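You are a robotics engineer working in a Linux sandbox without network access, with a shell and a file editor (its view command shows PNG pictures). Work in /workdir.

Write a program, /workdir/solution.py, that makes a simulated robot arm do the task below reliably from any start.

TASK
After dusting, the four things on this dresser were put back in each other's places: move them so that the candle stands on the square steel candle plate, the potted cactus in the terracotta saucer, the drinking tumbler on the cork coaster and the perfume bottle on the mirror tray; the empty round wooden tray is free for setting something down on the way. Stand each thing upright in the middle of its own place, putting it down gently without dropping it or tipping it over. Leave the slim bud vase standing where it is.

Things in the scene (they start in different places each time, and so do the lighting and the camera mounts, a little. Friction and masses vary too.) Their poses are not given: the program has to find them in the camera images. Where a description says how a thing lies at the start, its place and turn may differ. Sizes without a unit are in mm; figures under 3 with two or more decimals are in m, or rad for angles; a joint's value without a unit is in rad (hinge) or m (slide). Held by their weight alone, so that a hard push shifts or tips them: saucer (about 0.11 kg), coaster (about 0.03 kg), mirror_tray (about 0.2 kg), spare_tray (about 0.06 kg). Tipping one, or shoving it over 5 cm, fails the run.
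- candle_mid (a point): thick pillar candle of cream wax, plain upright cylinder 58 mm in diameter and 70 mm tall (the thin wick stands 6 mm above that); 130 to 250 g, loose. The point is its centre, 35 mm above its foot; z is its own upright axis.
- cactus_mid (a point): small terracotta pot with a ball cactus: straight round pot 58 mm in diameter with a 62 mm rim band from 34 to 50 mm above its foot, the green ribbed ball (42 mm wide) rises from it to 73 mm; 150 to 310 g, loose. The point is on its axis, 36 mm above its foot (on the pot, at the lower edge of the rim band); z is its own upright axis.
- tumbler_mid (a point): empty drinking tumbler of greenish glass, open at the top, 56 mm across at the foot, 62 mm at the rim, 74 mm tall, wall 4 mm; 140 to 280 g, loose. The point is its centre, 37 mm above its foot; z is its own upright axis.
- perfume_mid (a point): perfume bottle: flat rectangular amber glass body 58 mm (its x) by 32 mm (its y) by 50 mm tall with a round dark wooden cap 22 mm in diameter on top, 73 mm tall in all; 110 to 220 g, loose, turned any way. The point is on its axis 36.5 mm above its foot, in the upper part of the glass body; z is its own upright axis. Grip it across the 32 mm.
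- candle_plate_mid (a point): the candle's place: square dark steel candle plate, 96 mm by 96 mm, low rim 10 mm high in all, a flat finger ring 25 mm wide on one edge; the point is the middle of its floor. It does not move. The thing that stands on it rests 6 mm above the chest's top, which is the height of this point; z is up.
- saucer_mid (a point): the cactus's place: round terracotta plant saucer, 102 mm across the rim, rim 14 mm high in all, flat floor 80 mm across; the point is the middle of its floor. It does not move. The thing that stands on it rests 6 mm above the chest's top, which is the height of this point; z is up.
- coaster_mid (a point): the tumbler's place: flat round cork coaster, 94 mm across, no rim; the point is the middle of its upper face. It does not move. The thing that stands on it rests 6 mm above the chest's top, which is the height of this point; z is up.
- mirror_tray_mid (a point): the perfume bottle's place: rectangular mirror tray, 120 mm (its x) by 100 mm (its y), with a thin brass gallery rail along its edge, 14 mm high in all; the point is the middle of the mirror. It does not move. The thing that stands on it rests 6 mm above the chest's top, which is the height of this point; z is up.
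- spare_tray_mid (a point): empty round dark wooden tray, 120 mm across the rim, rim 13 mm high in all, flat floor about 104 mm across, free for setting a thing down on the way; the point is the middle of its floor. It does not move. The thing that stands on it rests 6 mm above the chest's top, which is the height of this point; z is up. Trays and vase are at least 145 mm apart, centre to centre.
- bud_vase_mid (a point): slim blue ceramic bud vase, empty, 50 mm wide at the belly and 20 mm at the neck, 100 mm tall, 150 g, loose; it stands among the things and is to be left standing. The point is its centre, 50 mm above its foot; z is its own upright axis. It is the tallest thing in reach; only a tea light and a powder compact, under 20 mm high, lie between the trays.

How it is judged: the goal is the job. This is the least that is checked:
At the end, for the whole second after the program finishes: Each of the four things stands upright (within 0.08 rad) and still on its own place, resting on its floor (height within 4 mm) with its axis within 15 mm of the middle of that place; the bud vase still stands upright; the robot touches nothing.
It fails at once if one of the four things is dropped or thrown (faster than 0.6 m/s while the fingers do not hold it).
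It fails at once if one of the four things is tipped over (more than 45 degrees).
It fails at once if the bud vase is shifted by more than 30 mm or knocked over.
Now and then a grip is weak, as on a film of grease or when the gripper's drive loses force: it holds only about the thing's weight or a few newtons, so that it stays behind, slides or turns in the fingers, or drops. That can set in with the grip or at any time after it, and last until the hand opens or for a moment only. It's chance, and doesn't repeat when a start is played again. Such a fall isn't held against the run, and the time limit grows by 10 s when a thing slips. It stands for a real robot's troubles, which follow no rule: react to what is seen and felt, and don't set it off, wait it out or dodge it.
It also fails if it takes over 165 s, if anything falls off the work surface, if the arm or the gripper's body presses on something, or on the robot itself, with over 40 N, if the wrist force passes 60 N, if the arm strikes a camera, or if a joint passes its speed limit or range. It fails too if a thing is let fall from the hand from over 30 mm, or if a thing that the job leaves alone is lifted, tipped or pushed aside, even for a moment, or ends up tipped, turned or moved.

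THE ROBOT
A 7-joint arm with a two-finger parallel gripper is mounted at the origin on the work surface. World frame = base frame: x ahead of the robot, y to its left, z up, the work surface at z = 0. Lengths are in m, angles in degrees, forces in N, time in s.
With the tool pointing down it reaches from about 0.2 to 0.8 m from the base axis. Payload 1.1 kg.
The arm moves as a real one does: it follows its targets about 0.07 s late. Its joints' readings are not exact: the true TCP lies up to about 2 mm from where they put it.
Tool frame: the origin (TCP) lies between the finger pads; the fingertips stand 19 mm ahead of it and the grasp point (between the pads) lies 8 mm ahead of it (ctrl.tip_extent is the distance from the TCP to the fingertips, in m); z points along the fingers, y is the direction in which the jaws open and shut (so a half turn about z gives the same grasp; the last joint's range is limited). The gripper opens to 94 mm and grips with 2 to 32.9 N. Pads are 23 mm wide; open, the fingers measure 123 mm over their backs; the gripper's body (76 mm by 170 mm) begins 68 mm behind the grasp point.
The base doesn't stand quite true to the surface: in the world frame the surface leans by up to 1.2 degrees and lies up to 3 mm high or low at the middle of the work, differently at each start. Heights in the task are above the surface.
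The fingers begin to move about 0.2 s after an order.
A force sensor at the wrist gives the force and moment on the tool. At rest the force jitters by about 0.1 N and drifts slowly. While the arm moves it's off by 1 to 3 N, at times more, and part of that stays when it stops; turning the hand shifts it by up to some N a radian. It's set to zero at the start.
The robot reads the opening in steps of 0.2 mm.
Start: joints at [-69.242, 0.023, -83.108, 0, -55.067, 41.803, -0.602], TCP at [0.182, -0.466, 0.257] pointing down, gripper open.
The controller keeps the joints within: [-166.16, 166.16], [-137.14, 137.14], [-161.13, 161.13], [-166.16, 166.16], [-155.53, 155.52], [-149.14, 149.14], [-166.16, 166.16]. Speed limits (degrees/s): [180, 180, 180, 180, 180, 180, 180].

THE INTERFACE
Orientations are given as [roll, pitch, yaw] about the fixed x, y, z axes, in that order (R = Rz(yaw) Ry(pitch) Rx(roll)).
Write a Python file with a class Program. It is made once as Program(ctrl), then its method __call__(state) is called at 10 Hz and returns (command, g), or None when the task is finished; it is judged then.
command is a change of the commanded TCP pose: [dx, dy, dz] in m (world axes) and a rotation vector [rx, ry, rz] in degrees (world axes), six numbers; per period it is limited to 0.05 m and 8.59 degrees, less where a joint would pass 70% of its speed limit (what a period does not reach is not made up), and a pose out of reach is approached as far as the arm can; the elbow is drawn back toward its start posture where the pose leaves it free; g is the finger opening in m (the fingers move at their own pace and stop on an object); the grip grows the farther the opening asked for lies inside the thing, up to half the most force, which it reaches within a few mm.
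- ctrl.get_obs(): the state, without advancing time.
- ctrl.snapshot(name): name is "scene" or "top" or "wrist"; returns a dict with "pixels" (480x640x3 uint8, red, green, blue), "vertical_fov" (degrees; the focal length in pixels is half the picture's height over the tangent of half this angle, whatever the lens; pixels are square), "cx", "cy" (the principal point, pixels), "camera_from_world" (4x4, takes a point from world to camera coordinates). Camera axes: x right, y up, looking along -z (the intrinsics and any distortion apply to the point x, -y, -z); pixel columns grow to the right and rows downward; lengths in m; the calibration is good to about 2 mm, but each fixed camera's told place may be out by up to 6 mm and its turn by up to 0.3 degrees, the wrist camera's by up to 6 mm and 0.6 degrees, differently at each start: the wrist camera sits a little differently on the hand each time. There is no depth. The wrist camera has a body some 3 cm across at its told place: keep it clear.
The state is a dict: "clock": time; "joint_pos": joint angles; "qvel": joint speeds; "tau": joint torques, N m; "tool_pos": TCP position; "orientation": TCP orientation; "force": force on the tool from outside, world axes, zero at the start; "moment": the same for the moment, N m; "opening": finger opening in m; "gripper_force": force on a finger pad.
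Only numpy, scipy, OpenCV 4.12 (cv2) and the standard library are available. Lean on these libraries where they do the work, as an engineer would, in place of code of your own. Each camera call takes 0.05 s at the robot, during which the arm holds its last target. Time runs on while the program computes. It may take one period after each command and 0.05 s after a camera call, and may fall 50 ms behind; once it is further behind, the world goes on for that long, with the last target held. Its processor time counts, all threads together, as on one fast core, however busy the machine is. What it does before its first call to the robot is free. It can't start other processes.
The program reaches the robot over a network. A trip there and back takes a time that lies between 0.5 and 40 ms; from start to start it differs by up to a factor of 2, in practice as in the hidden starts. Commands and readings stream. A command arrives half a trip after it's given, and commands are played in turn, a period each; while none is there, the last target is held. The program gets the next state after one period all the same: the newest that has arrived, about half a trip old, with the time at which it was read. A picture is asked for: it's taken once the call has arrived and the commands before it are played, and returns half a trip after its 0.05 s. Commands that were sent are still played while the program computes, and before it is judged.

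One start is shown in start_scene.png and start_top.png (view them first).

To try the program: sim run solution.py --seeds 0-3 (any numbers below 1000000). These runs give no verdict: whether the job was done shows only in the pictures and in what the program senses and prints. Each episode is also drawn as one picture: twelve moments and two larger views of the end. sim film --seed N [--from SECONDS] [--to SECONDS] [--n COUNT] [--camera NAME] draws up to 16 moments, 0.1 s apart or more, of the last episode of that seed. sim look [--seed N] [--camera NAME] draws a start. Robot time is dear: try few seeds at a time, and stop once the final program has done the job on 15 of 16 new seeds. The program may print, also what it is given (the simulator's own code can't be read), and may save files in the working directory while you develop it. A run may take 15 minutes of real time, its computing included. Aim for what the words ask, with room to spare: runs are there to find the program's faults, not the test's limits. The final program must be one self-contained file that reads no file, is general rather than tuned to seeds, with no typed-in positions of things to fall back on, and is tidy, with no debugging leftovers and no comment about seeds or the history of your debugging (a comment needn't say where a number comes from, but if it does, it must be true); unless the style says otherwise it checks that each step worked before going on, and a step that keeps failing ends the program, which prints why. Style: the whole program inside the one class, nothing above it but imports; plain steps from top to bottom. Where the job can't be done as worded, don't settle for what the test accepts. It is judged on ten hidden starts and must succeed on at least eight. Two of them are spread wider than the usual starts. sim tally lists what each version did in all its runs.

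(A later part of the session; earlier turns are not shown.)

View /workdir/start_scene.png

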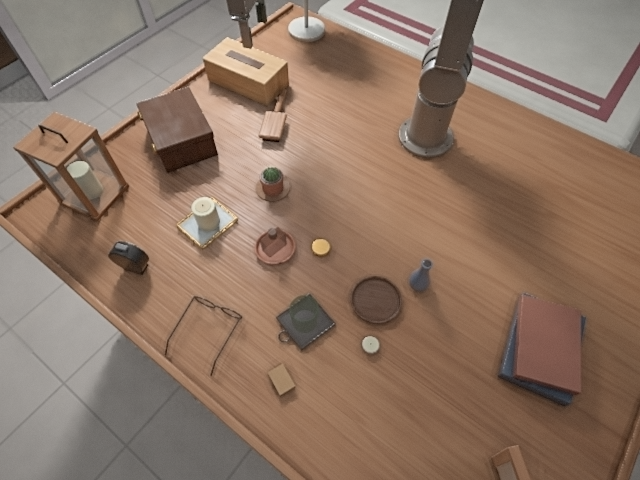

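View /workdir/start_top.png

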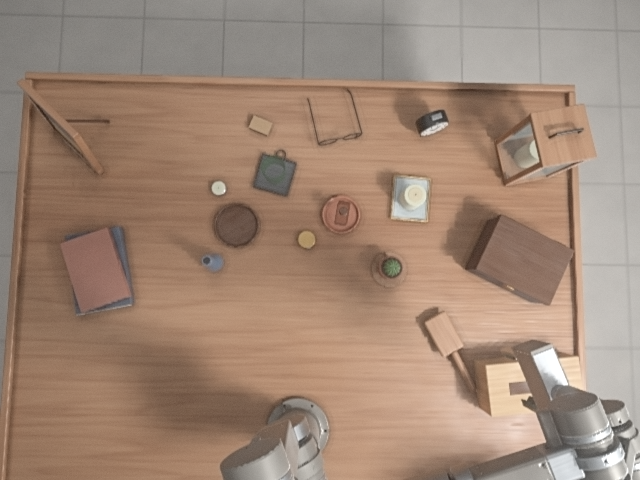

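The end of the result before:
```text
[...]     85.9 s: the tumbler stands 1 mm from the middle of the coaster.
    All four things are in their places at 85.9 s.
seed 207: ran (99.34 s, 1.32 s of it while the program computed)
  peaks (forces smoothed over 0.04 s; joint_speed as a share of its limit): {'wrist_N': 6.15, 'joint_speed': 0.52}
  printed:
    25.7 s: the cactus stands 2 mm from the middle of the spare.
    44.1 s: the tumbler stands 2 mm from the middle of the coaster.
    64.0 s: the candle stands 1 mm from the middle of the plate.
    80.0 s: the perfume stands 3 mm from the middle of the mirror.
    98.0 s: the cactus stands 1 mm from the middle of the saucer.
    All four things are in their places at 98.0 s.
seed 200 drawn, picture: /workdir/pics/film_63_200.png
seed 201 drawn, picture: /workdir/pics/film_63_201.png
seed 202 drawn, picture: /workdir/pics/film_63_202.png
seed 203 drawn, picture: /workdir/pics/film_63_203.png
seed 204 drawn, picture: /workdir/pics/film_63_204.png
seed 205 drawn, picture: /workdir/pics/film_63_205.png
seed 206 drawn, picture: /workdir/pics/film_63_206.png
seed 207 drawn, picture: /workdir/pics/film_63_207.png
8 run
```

```bash
cd /workdir; sim run solution.py --seeds 208-215 | tee f2.log | cut -c1-140; python3 - <<'E'
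import cv2,numpy as np,glob
ims=[]
for s in range(200,216):
    f=glob.glob(f'pics/film_*_{s}.png')[0];im=cv2.imread(f)[675+70:675+320,600+90:600+490].copy();im=cv2.resize(im,None,fx=1.25,fy=1.25,interpolation=cv2.INTER_CUBIC);cv2.putText(im,str(s),(3,15),0,.5,(0,255,255));ims.append(im)
cv2.imwrite('m.png',np.vstack([np.hstack(ims[i:i+4]) for i in range(0,16,4)]))
E
```

View /workdir/m.png

```text
seed 208: ran (95.3 s, 1.41 s of it while the program computed)
  peaks (forces smoothed over 0.04 s; joint_speed as a share of its limit): {'wrist_N': 7.88, 'joint_speed': 0.51}
  printed:
    26.7 s: the perfume stands 1 mm from the middle of the spare.
    44.0 s: the candle stands 1 mm from the middle of the plate.
    60.0 s: the tumbler stands 1 mm from the middle of the coaster.
    78.0 s: the cactus stands 2 mm from the middle of the saucer.
    93.8 s: the perfume stands 1 mm from the middle of the mirror.
    All four things are in their places at 93.8 s.
seed 209: ran (94.82 s, 1.43 s of it while the program computed)
  peaks (forces smoothed over 0.04 s; joint_speed as a share of its limit): {'wrist_N': 6.39, 'joint_speed': 0.42}
  printed:
    28.2 s: the cactus stands 2 mm from the middle of the spare.
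    41.1 s: the tumbler stands 1 mm from the middle of the coaster.
    55.0 s: the candle stands 1 mm from the middle of the plate.
    70.8 s: the perfume stands 1 mm from the middle of the mirror.
    93.5 s: the cactus stands 2 mm from the middle of the saucer.
    All four things are in their places at 93.5 s.
seed 210: ran (91.58 s, 1.42 s of it while the program computed)
  peaks (forces smoothed over 0.04 s; joint_speed as a share of its limit): {'wrist_N': 7.17, 'joint_speed': 0.56}
  printed:
    27.4 s: the perfume stands 1 mm from the middle of the spare.
    41.6 s: the candle stands 1 mm from the middle of the plate.
    55.7 s: the tumbler stands 1 mm from the middle of the coaster.
    69.9 s: the cactus stands 3 mm from the middle of the saucer.
    90.0 s: the perfume stands 1 mm from the middle of the mirror.
    All four things are in their places at 90.0 s.
seed 211: ran (108.12 s, 1.4 s of it while the program computed)
  peaks (forces smoothed over 0.04 s; joint_speed as a share of its limit): {'wrist_N': 9.84, 'joint_speed': 0.52}
  printed:
    26.9 s: the tumbler stands 3 mm from the middle of the spare.
    41.8 s: the cactus stands 2 mm from the middle of the saucer.
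    57.4 s: the tumbler stands 3 mm from the middle of the coaster.
    71.5 s: the perfume stands 1 mm from the middle of the spare.
    90.6 s: the candle stands 1 mm from the middle of the plate.
    106.6 s: the perfume stands 1 mm from the middle of the mirror.
    All four things are in their places at 106.6 s.
seed 212: ran (92.6 s, 1.22 s of it while the program computed)
  peaks (forces smoothed over 0.04 s; joint_speed as a share of its limit): {'wrist_N': 6.2, 'joint_speed': 0.54}
  printed:
    27.9 s: the candle stands 2 mm from the middle of the spare.
    47.2 s: the perfume stands 4 mm from the middle of the mirror.
    62.2 s: the cactus stands 3 mm from the middle of the saucer.
    77.0 s: the tumbler stands 1 mm from the middle of the coaster.
    91.2 s: the candle stands 2 mm from the middle of the plate.
    All four things are in their places at 91.2 s.
seed 213: ran (113.93 s, 1.23 s of it while the program computed)
  peaks (forces smoothed over 0.04 s; joint_speed as a share of its limit): {'wrist_N': 7.67, 'joint_speed': 0.55}
  printed:
    27.9 s: the cactus stands 1 mm from the middle of the spare.
    44.0 s: the tumbler stands 1 mm from the middle of the coaster.
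    59.5 s: the cactus stands 3 mm from the middle of the saucer.
    73.6 s: the candle stands 1 mm from the middle of the spare.
    96.8 s: the perfume stands 1 mm from the middle of the mirror.
    112.6 s: the candle stands 1 mm from the middle of the plate.
    All four things are in their places at 112.6 s.
seed 214: ran (101.57 s, 1.32 s of it while the program computed)
  peaks (forces smoothed over 0.04 s; joint_speed as a share of its limit): {'wrist_N': 7.63, 'joint_speed': 0.46}
  printed:
    28.5 s: the cactus stands 1 mm from the middle of the spare.
    47.5 s: the tumbler stands 2 mm from the middle of the coaster.
    64.1 s: the candle stands 1 mm from the middle of the plate.
    77.8 s: the perfume stands 1 mm from the middle of the mirror.
    84.8 s: the cactus is not in the hand.
    87.0 s: the cactus stands 355 mm from the middle of the saucer.
    100.2 s: the cactus stands 2 mm from the middle of the saucer.
    All four things are in their places at 100.2 s.
seed 215: ran (97.42 s, 1.38 s of it while the program computed)
  peaks (forces smoothed over 0.04 s; joint_speed as a share of its limit): {'wrist_N': 7.66, 'joint_speed': 0.49}
  printed:
    26.4 s: the candle stands 1 mm from the middle of the spare.
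    40.6 s: the tumbler stands 2 mm from the middle of the coaster.
    55.6 s: the cactus stands 4 mm from the middle of the saucer.
    63.5 s: the perfume is not in the hand.
    66.9 s: the perfume stands 334 mm from the middle of the mirror.
    81.9 s: the perfume stands 1 mm from the middle of the mirror.
    96.0 s: the candle stands 1 mm from the middle of the plate.
    All four things are in their places at 96.0 s.
seed 208 drawn, picture: /workdir/pics/film_71_208.png
seed 209 drawn, picture: /workdir/pics/film_71_209.png
seed 210 drawn, picture: /workdir/pics/film_71_210.png
seed 211 drawn, picture: /workdir/pics/film_71_211.png
seed 212 drawn, picture: /workdir/pics/film_71_212.png
seed 213 drawn, picture: /workdir/pics/film_71_213.png
seed 214 drawn, picture: /workdir/pics/film_71_214.png
seed 215 drawn, picture: /workdir/pics/film_71_215.png
8 run
```

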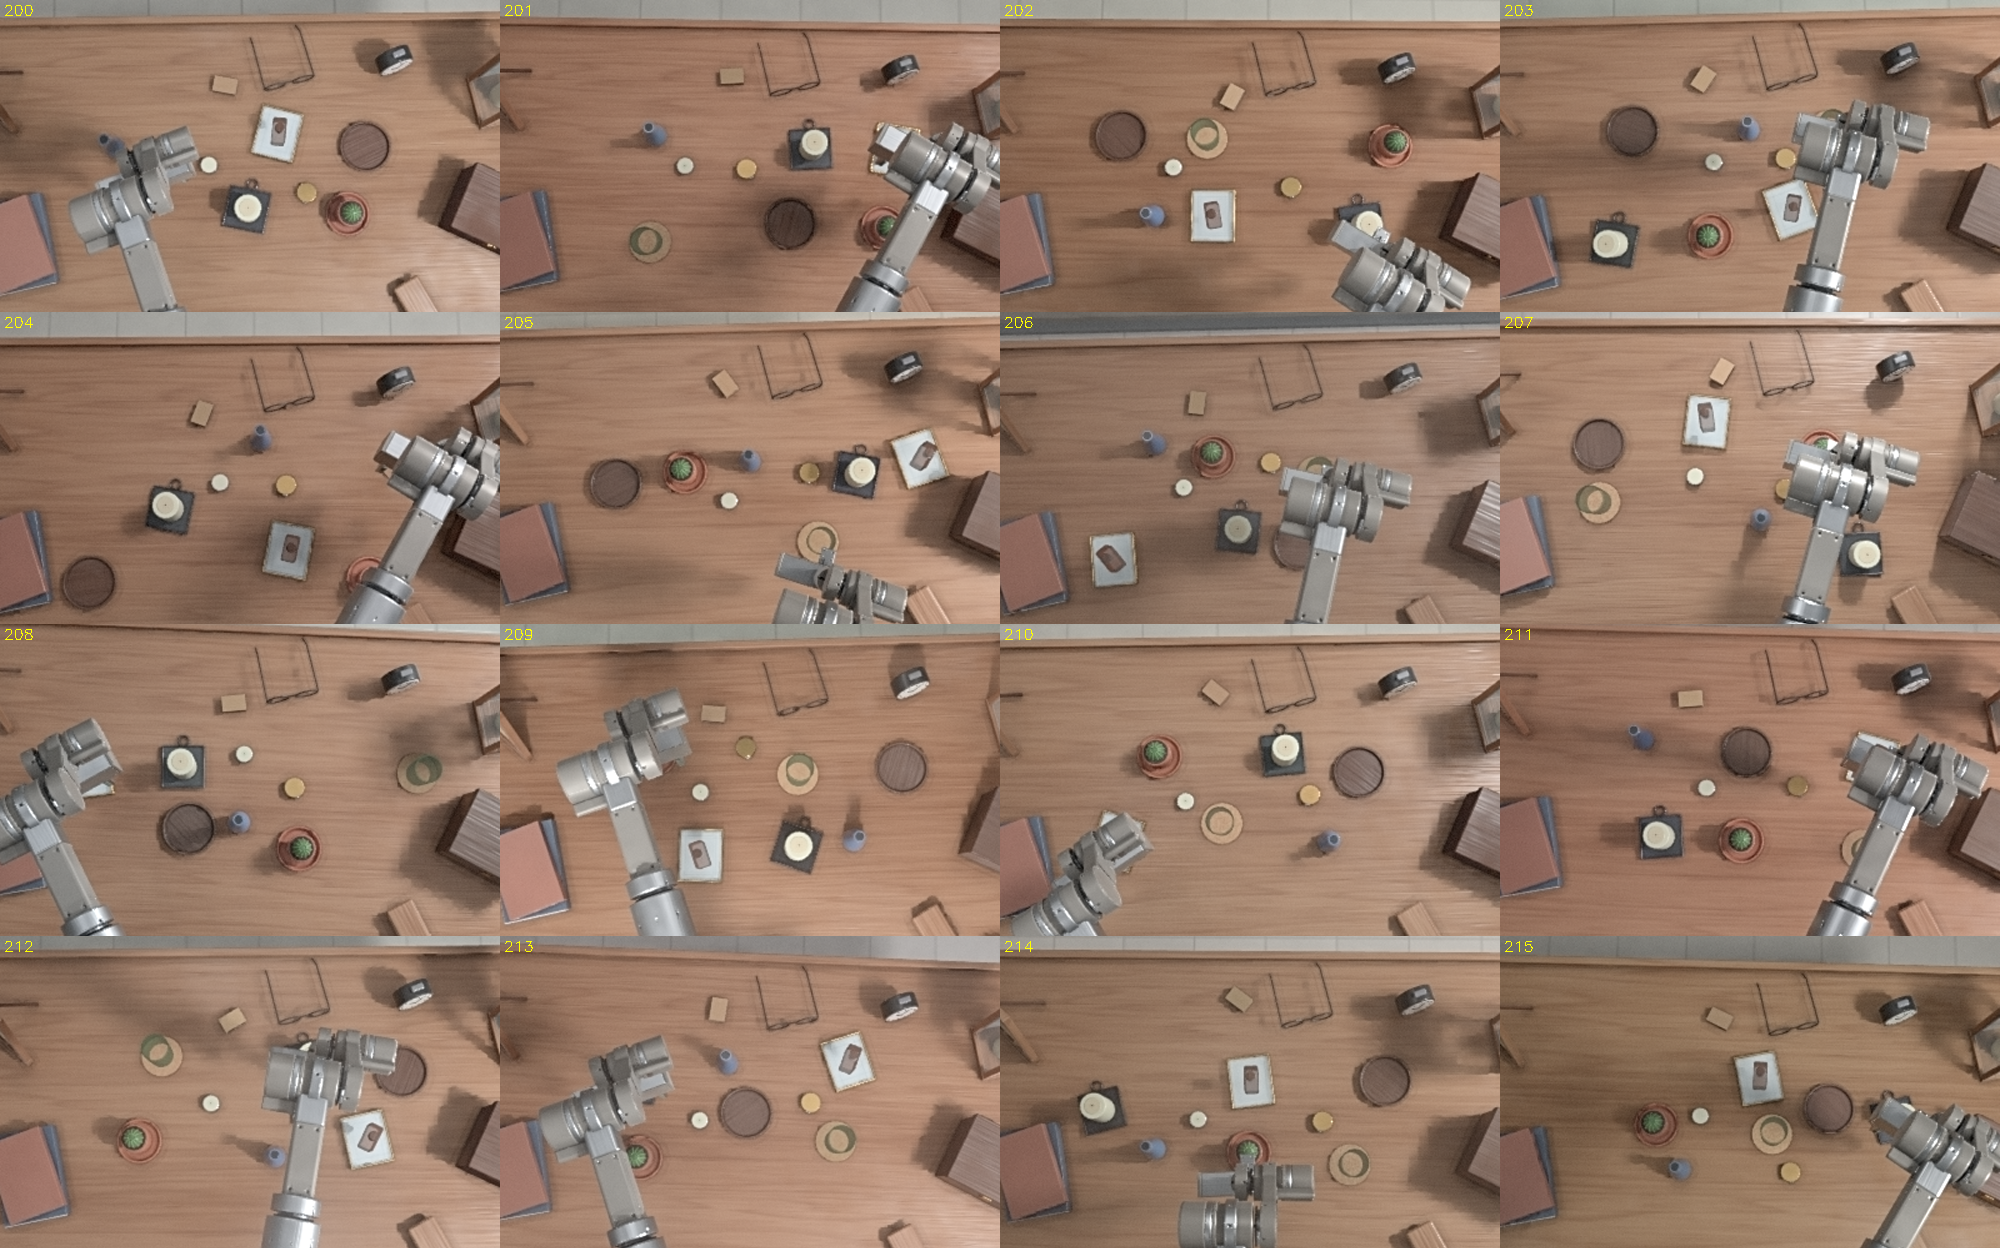

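```bash
cd /workdir; for s in $(seq 200 215); do sim look --seed $s --camera top; done | sed 's/picture: //' > looks2.txt; python3 - <<'E'
import cv2,numpy as np,glob
ims=[];W=[]
for s,l in zip(range(200,216),open('looks2.txt').read().split()):
    f=cv2.imread(glob.glob(f'pics/film_*_{s}.png')[0]);e=f[675:1125,600:];b=cv2.resize(cv2.imread(l),(600,450),interpolation=cv2.INTER_AREA)
    g=lambda x:cv2.cvtColor(x,cv2.COLOR_BGR2GRAY)
    im=np.dstack([g(e),g(e),g(b)])[70:340,90:500];im=cv2.resize(im,None,fx=1.2,fy=1.2,interpolation=cv2.INTER_CUBIC);cv2.putText(im,str(s),(3,15),0,.5,(0,255,255));ims.append(im)
    W.append(f[700:930,185:415])
cv2.imwrite('m.png',np.vstack([np.hstack(ims[i:i+4]) for i in range(0,16,4)]))
cv2.imwrite('m2.png',np.vstack([np.hstack(W[i:i+8]) for i in (0,8)]))
E
sim tally | tail -12; sed -n 1,135p solution.py
```

View /workdir/m.png

View /workdir/m2.png

```text
version 1, probe.py: 1 runs, on seeds 1; peak wrist force 1 N, highest fall 0 mm, largest shift of a thing to be left alone 0 mm
version 2, grab.py: 32 runs, on seeds 0-23,105,118,121-122,137-138,140,144; peak wrist force 0 N, highest fall 0 mm, largest shift of a thing to be left alone 0 mm
version 3, survey.py: 6 runs, on seeds 0-5; peak wrist force 9 N, highest fall 0 mm, largest shift of a thing to be left alone 0 mm
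version 4, devsol.py: 2 runs, on seeds 0-1; peak wrist force 6 N, highest fall 0 mm, largest shift of a thing to be left alone 0 mm
version 5, devsol.py: 6 runs, on seeds 2-7; peak wrist force 8 N, highest fall 0 mm, largest shift of a thing to be left alone 0 mm
version 6, devsol.py: 2 runs, on seeds 8-9; peak wrist force 12 N, highest fall 34 mm, largest shift of a thing to be left alone 2 mm
version 7, devsol.py: 6 runs, on seeds 10-15; peak wrist force 9 N, highest fall 7 mm, largest shift of a thing to be left alone 0 mm
version 8, solution.py as it stands: 16 runs, on seeds 200-215; peak wrist force 10 N, highest fall 0 mm, largest shift of a thing to be left alone 0 mm
import itertools

import cv2
import numpy as np
from scipy.ndimage import gaussian_filter1d, maximum_filter
from scipy.optimize import least_squares, linear_sum_assignment
from scipy.sparse import diags
from scipy.sparse.csgraph import dijkstra
from scipy.spatial.transform import Rotation


class Program:
    """Puts four things on a dresser back on their own trays.

    Positions are in the surface frame: the world frame, leaned and lifted so that the
    dresser's top is z = 0. Lengths are in m. A heading is the direction, in degrees,
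    from the fingers to the wrist camera; the jaws open across it.
    Steps that move the robot are generators that yield one command per period.
    """

    HOME = {"candle": "plate", "cactus": "saucer", "tumbler": "coaster", "perfume": "mirror"}
    TRAYS = ("mirror", "plate", "spare", "saucer", "coaster")   # the easiest to see first

    # Outline from above (length, width or None if round, height over the dresser), a band inside
    # it (from, to), and that band's colour against the wood (log of brightness, R/G, G/B).
    LOOKS = {
        "mirror": (0.120, 0.100, 0.014, (0.005, 0.015), (0.30, -0.26, -0.19)),
        "plate": (0.096, 0.096, 0.010, (0.002, 0.012), (-0.40, -0.26, -0.22)),
        "spare": (0.120, None, 0.013, (0.002, 0.012), (-0.35, -0.02, -0.08)),
        "saucer": (0.102, None, 0.014, (0.002, 0.012), (-0.12, 0.13, -0.01)),
        "coaster": (0.094, None, 0.006, (0.002, 0.012), (0.12, -0.06, -0.01)),
        "vase": (0.050, None, 0.030, (0.005, 0.025), (-0.18, -0.27, -0.29)),
        "neck": (0.020, None, 0.100, (0.000, 0.010), (-0.15, -0.25, -0.25)),   # the vase's
        "candle": (0.058, None, 0.076, (0.002, 0.029), (0.45, -0.23, -0.10)),
        "cactus": (0.061, None, 0.056, (0.011, 0.031), (-0.14, -0.49, 0.14)),
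        "tumbler": (0.062, None, 0.080, (0.001, 0.005), (-0.33, -0.36, 0.00)),
        "perfume": (0.058, 0.032, 0.056, (0.001, 0.005), (-0.35, 0.02, -0.06)),
        "cap": (0.022, None, 0.079, (0.001, 0.011), (-0.20, -0.05, -0.12)),    # the perfume bottle's
    }
    COLOUR_SPREAD = np.float32([0.28, 0.12, 0.10])
    GLASS = ("tumbler", "perfume")      # these take on some of the colour of what is under them
    POT_WALL = 0.004                    # the cactus's outline is double: both edges of the pot's rim
    SEEN = 0.35                         # least score of a match

    # Width between the pads, and height of the grasp point over the thing's foot.
    GRIPS = {"candle": (0.058, 0.050), "cactus": (0.062, 0.041),
             "tumbler": (0.061, 0.054), "perfume": (0.032, 0.037)}

    MIDDLE = np.array([0.53, 0.0])          # of the area in front of the arm
    MAP_HALF = np.array([0.32, 0.52])       # half size of that area
    SEARCH_HALF = np.array([0.255, 0.486])  # half size of the part searched for trays
    CELL = 0.005                # of the route map
    REACH = (0.26, 0.77)        # distances from the base at which things are carried
    OPEN = 0.094
    GRASP_AHEAD = 0.008         # grasp point ahead of the TCP
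    CAMERA = (0.072, 0.006)     # wrist camera from the TCP: along the heading, and to its left
    FLOOR = 0.006               # height of the trays' floors
    TRAVEL_Z = 0.150            # TCP height at which the empty fingers clear the vase
    CARRY_Z = 0.045             # foot height: low, but over the rims even if the thing slides down
    HIGH_CARRY_Z = 0.120        # foot height that clears the vase
    CENTRED = 0.007             # a thing farther than this from its tray's middle is put down again
    TRIES = 4

    def __init__(self, ctrl):
        self.ctrl = ctrl
        self.state = None
        self.surface = np.eye(4)    # surface frame to world frame
        self.mount = np.eye(4)      # told wrist camera frame to the true one
        self.at = {}                # name -> xy
        self.yaw = {}               # thing -> direction of its long side
        self.clutter = None         # route map
        self.jaws = self.OPEN
        self.target = self.heading = None       # commanded pose in the surface frame
        self.sent_pos = self.sent_turn = None   # the same in the world frame
        self.steps = self.job()

    def __call__(self, state):
        self.state = state
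        try:
            return next(self.steps, None)
        except RuntimeError as reason:
            print(f"Stopped at {state['clock']:.1f} s: {reason}.")
            return None

    # ---------------------------------------------------------------- the job

    def job(self):
        self.sync()
        self.find_trays()
        views = yield from self.survey()
        self.calibrate(list(views.values()))
        self.find_things(views)
        self.measure_tray(views["spare"], "spare")

        waiting = list(self.HOME)
        while waiting:
            thing, tray = self.next_move(waiting)
            if tray != "spare":
                self.measure_tray((yield from self.look(self.at[tray])), tray)
                waiting.remove(thing)
            yield from self.transfer(thing, tray)
        print(f"All four things are in their places at {self.state['clock']:.1f} s.")

    def find_trays(self):
        """Rough places of the trays and the vase, from the top camera."""
        view, step = self.picture("top"), 0.003
        maps = {name: self.score_maps(view, name, self.MIDDLE, self.SEARCH_HALF, step, self.yaws(name)).max(0)
                for name in self.LOOKS}
        # The two faintest need a second sign: a thing on the coaster, a neck over the vase's belly.
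        any_thing = np.max([maps[thing] for thing in self.HOME], axis=0)
        maps["coaster"] = np.sqrt(maps["coaster"] * maximum_filter(any_thing, 11))
        maps["vase"] = np.sqrt(maps["vase"] * maximum_filter(maps["neck"], 5))
        free = np.ones(any_thing.shape, np.uint8)
        for name in (*self.TRAYS, "vase"):
            cell = np.unravel_index((maps[name] * free).argmax(), free.shape)
            if maps[name][cell] < self.SEEN:
                raise RuntimeError(f"the top camera does not show the {name}")
            self.at[name] = self.MIDDLE - self.SEARCH_HALF + step * np.array(cell)
            cv2.circle(free, np.array(cell)[::-1], int(0.11 / step), 0, -1)
        self.map_clutter(view)

    def survey(self):
        """A wrist picture straight down on each tray, and two with the hand turned."""
        trays = sorted(self.TRAYS, key=lambda name: self.at[name][1])
        yield from self.move([*(0.8 * self.at[trays[0]]), self.target[2]],
                             self.bearing(self.at[trays[0]]), exact=False)
        views = {}
        for tray in trays:
            if tray == trays[2]:
                views["right"] = yield from self.look(self.at[tray] - (0.025, 0), turn=-70)
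                views["left"] = yield from self.look(self.at[tray] + (0.025, 0), turn=70)
            views[tray] = yield from self.look(self.at[tray])
        return views

    def find_things(self, views):
```

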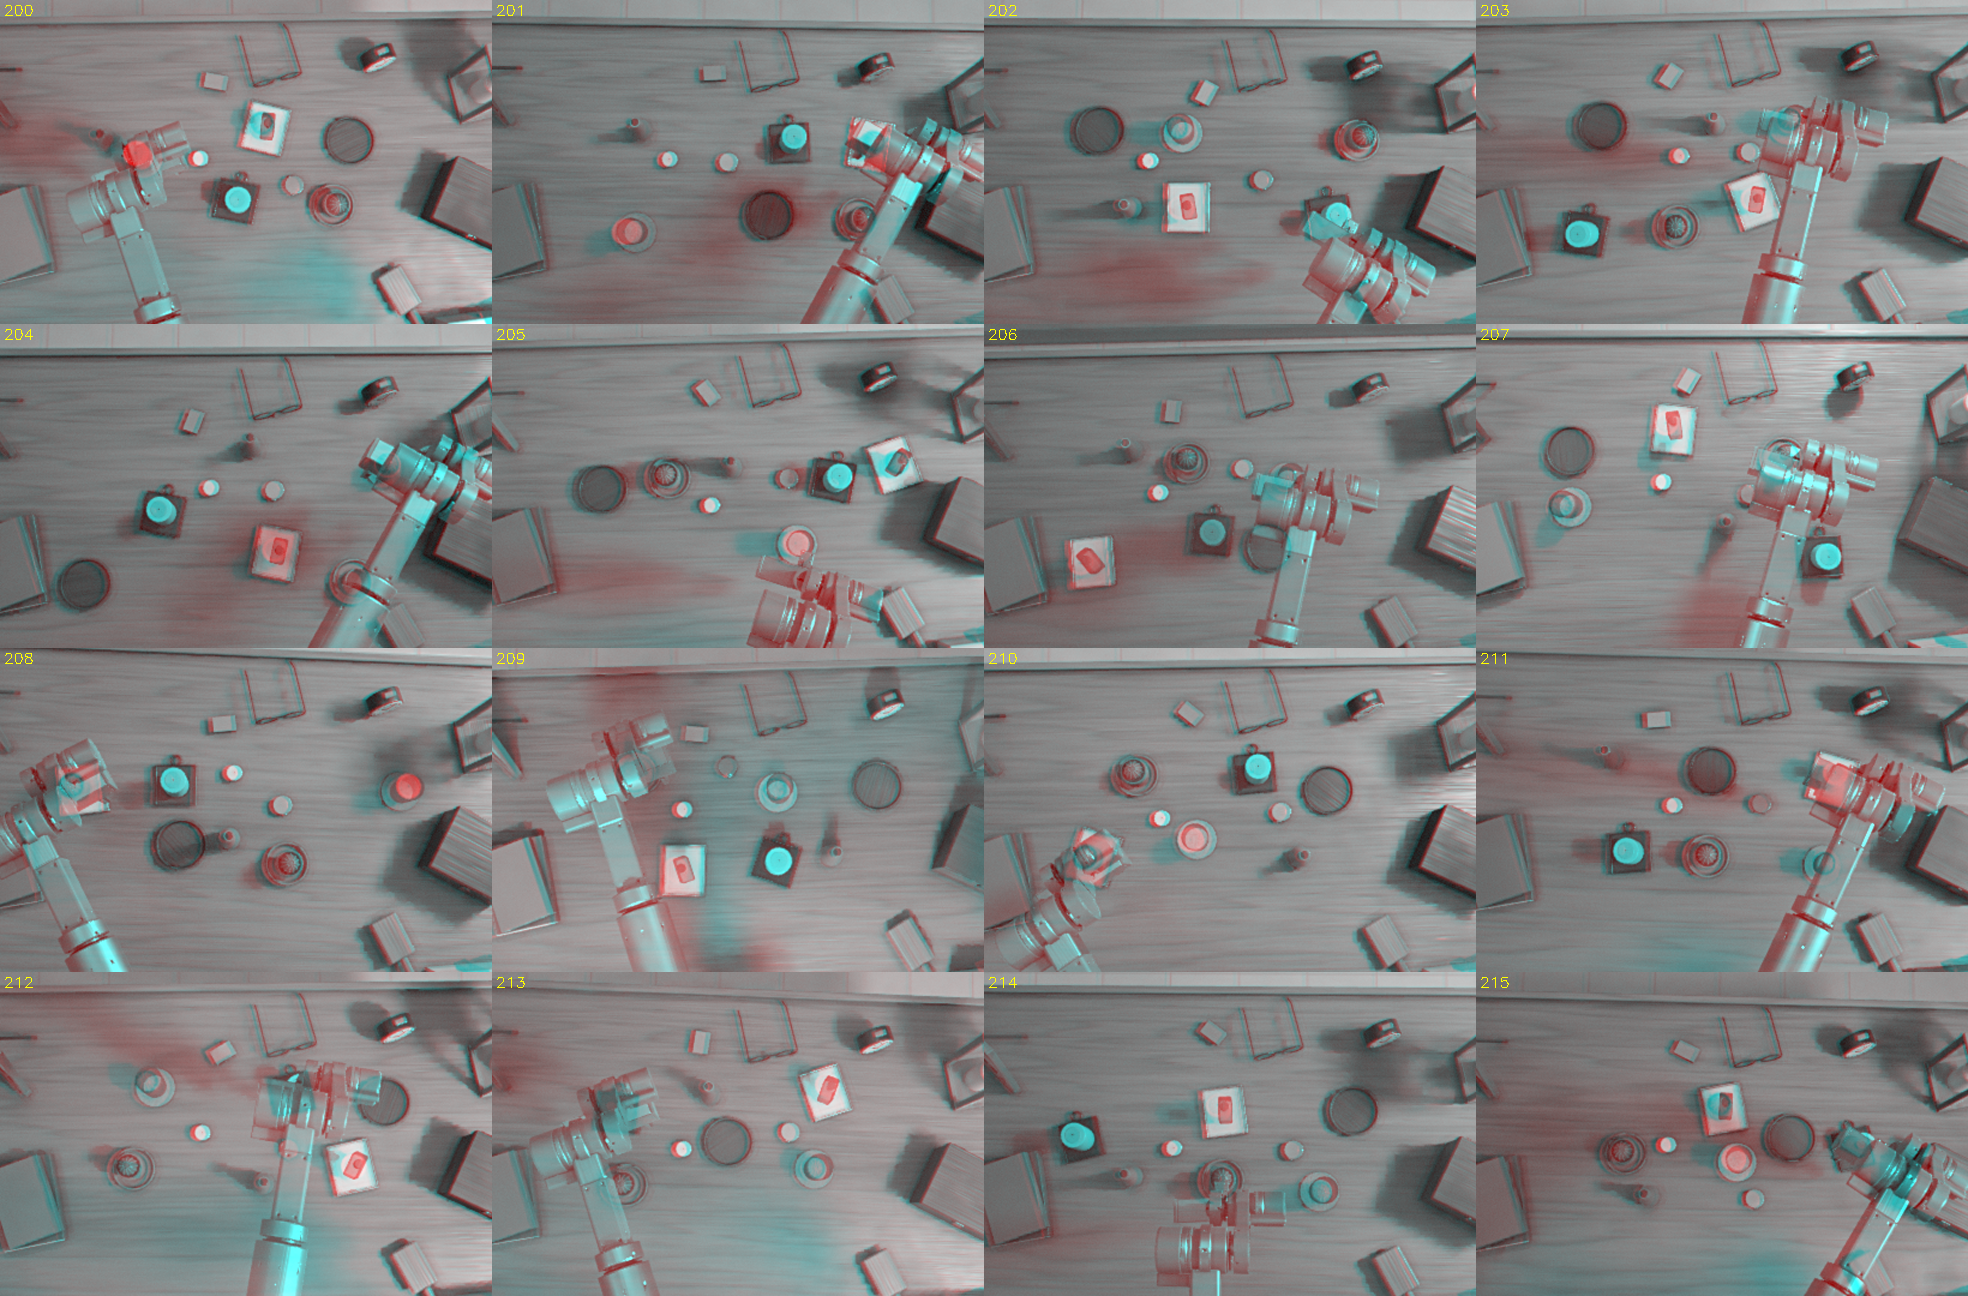

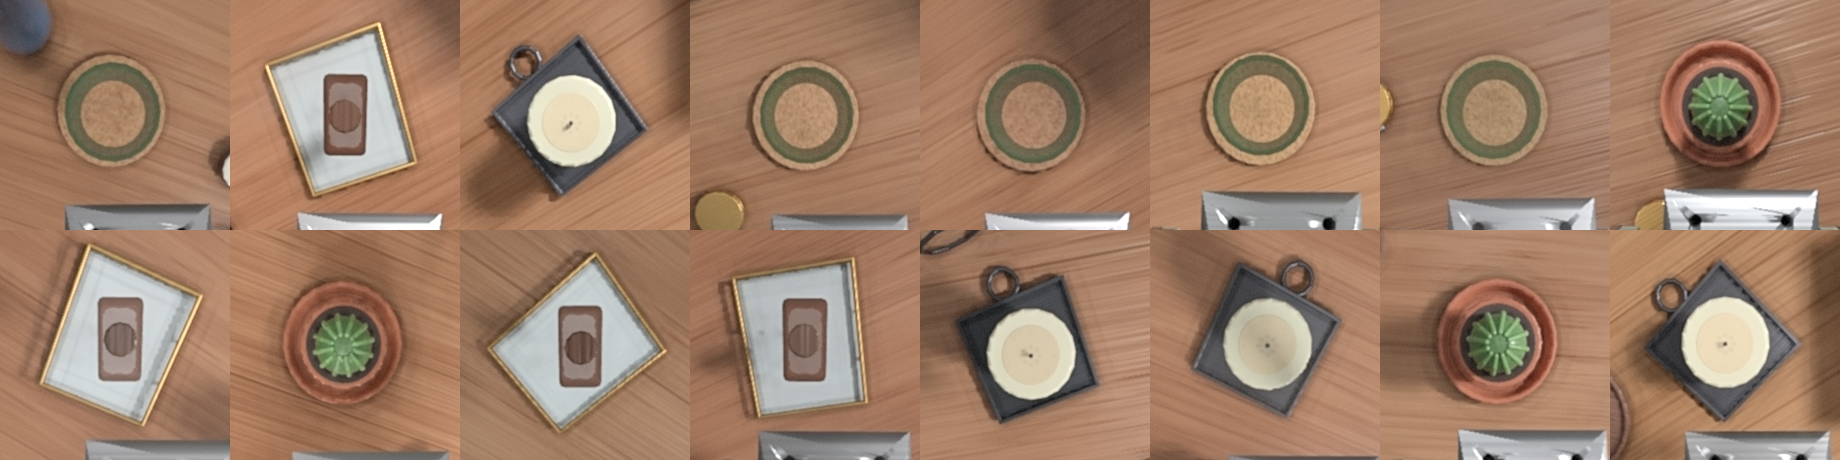

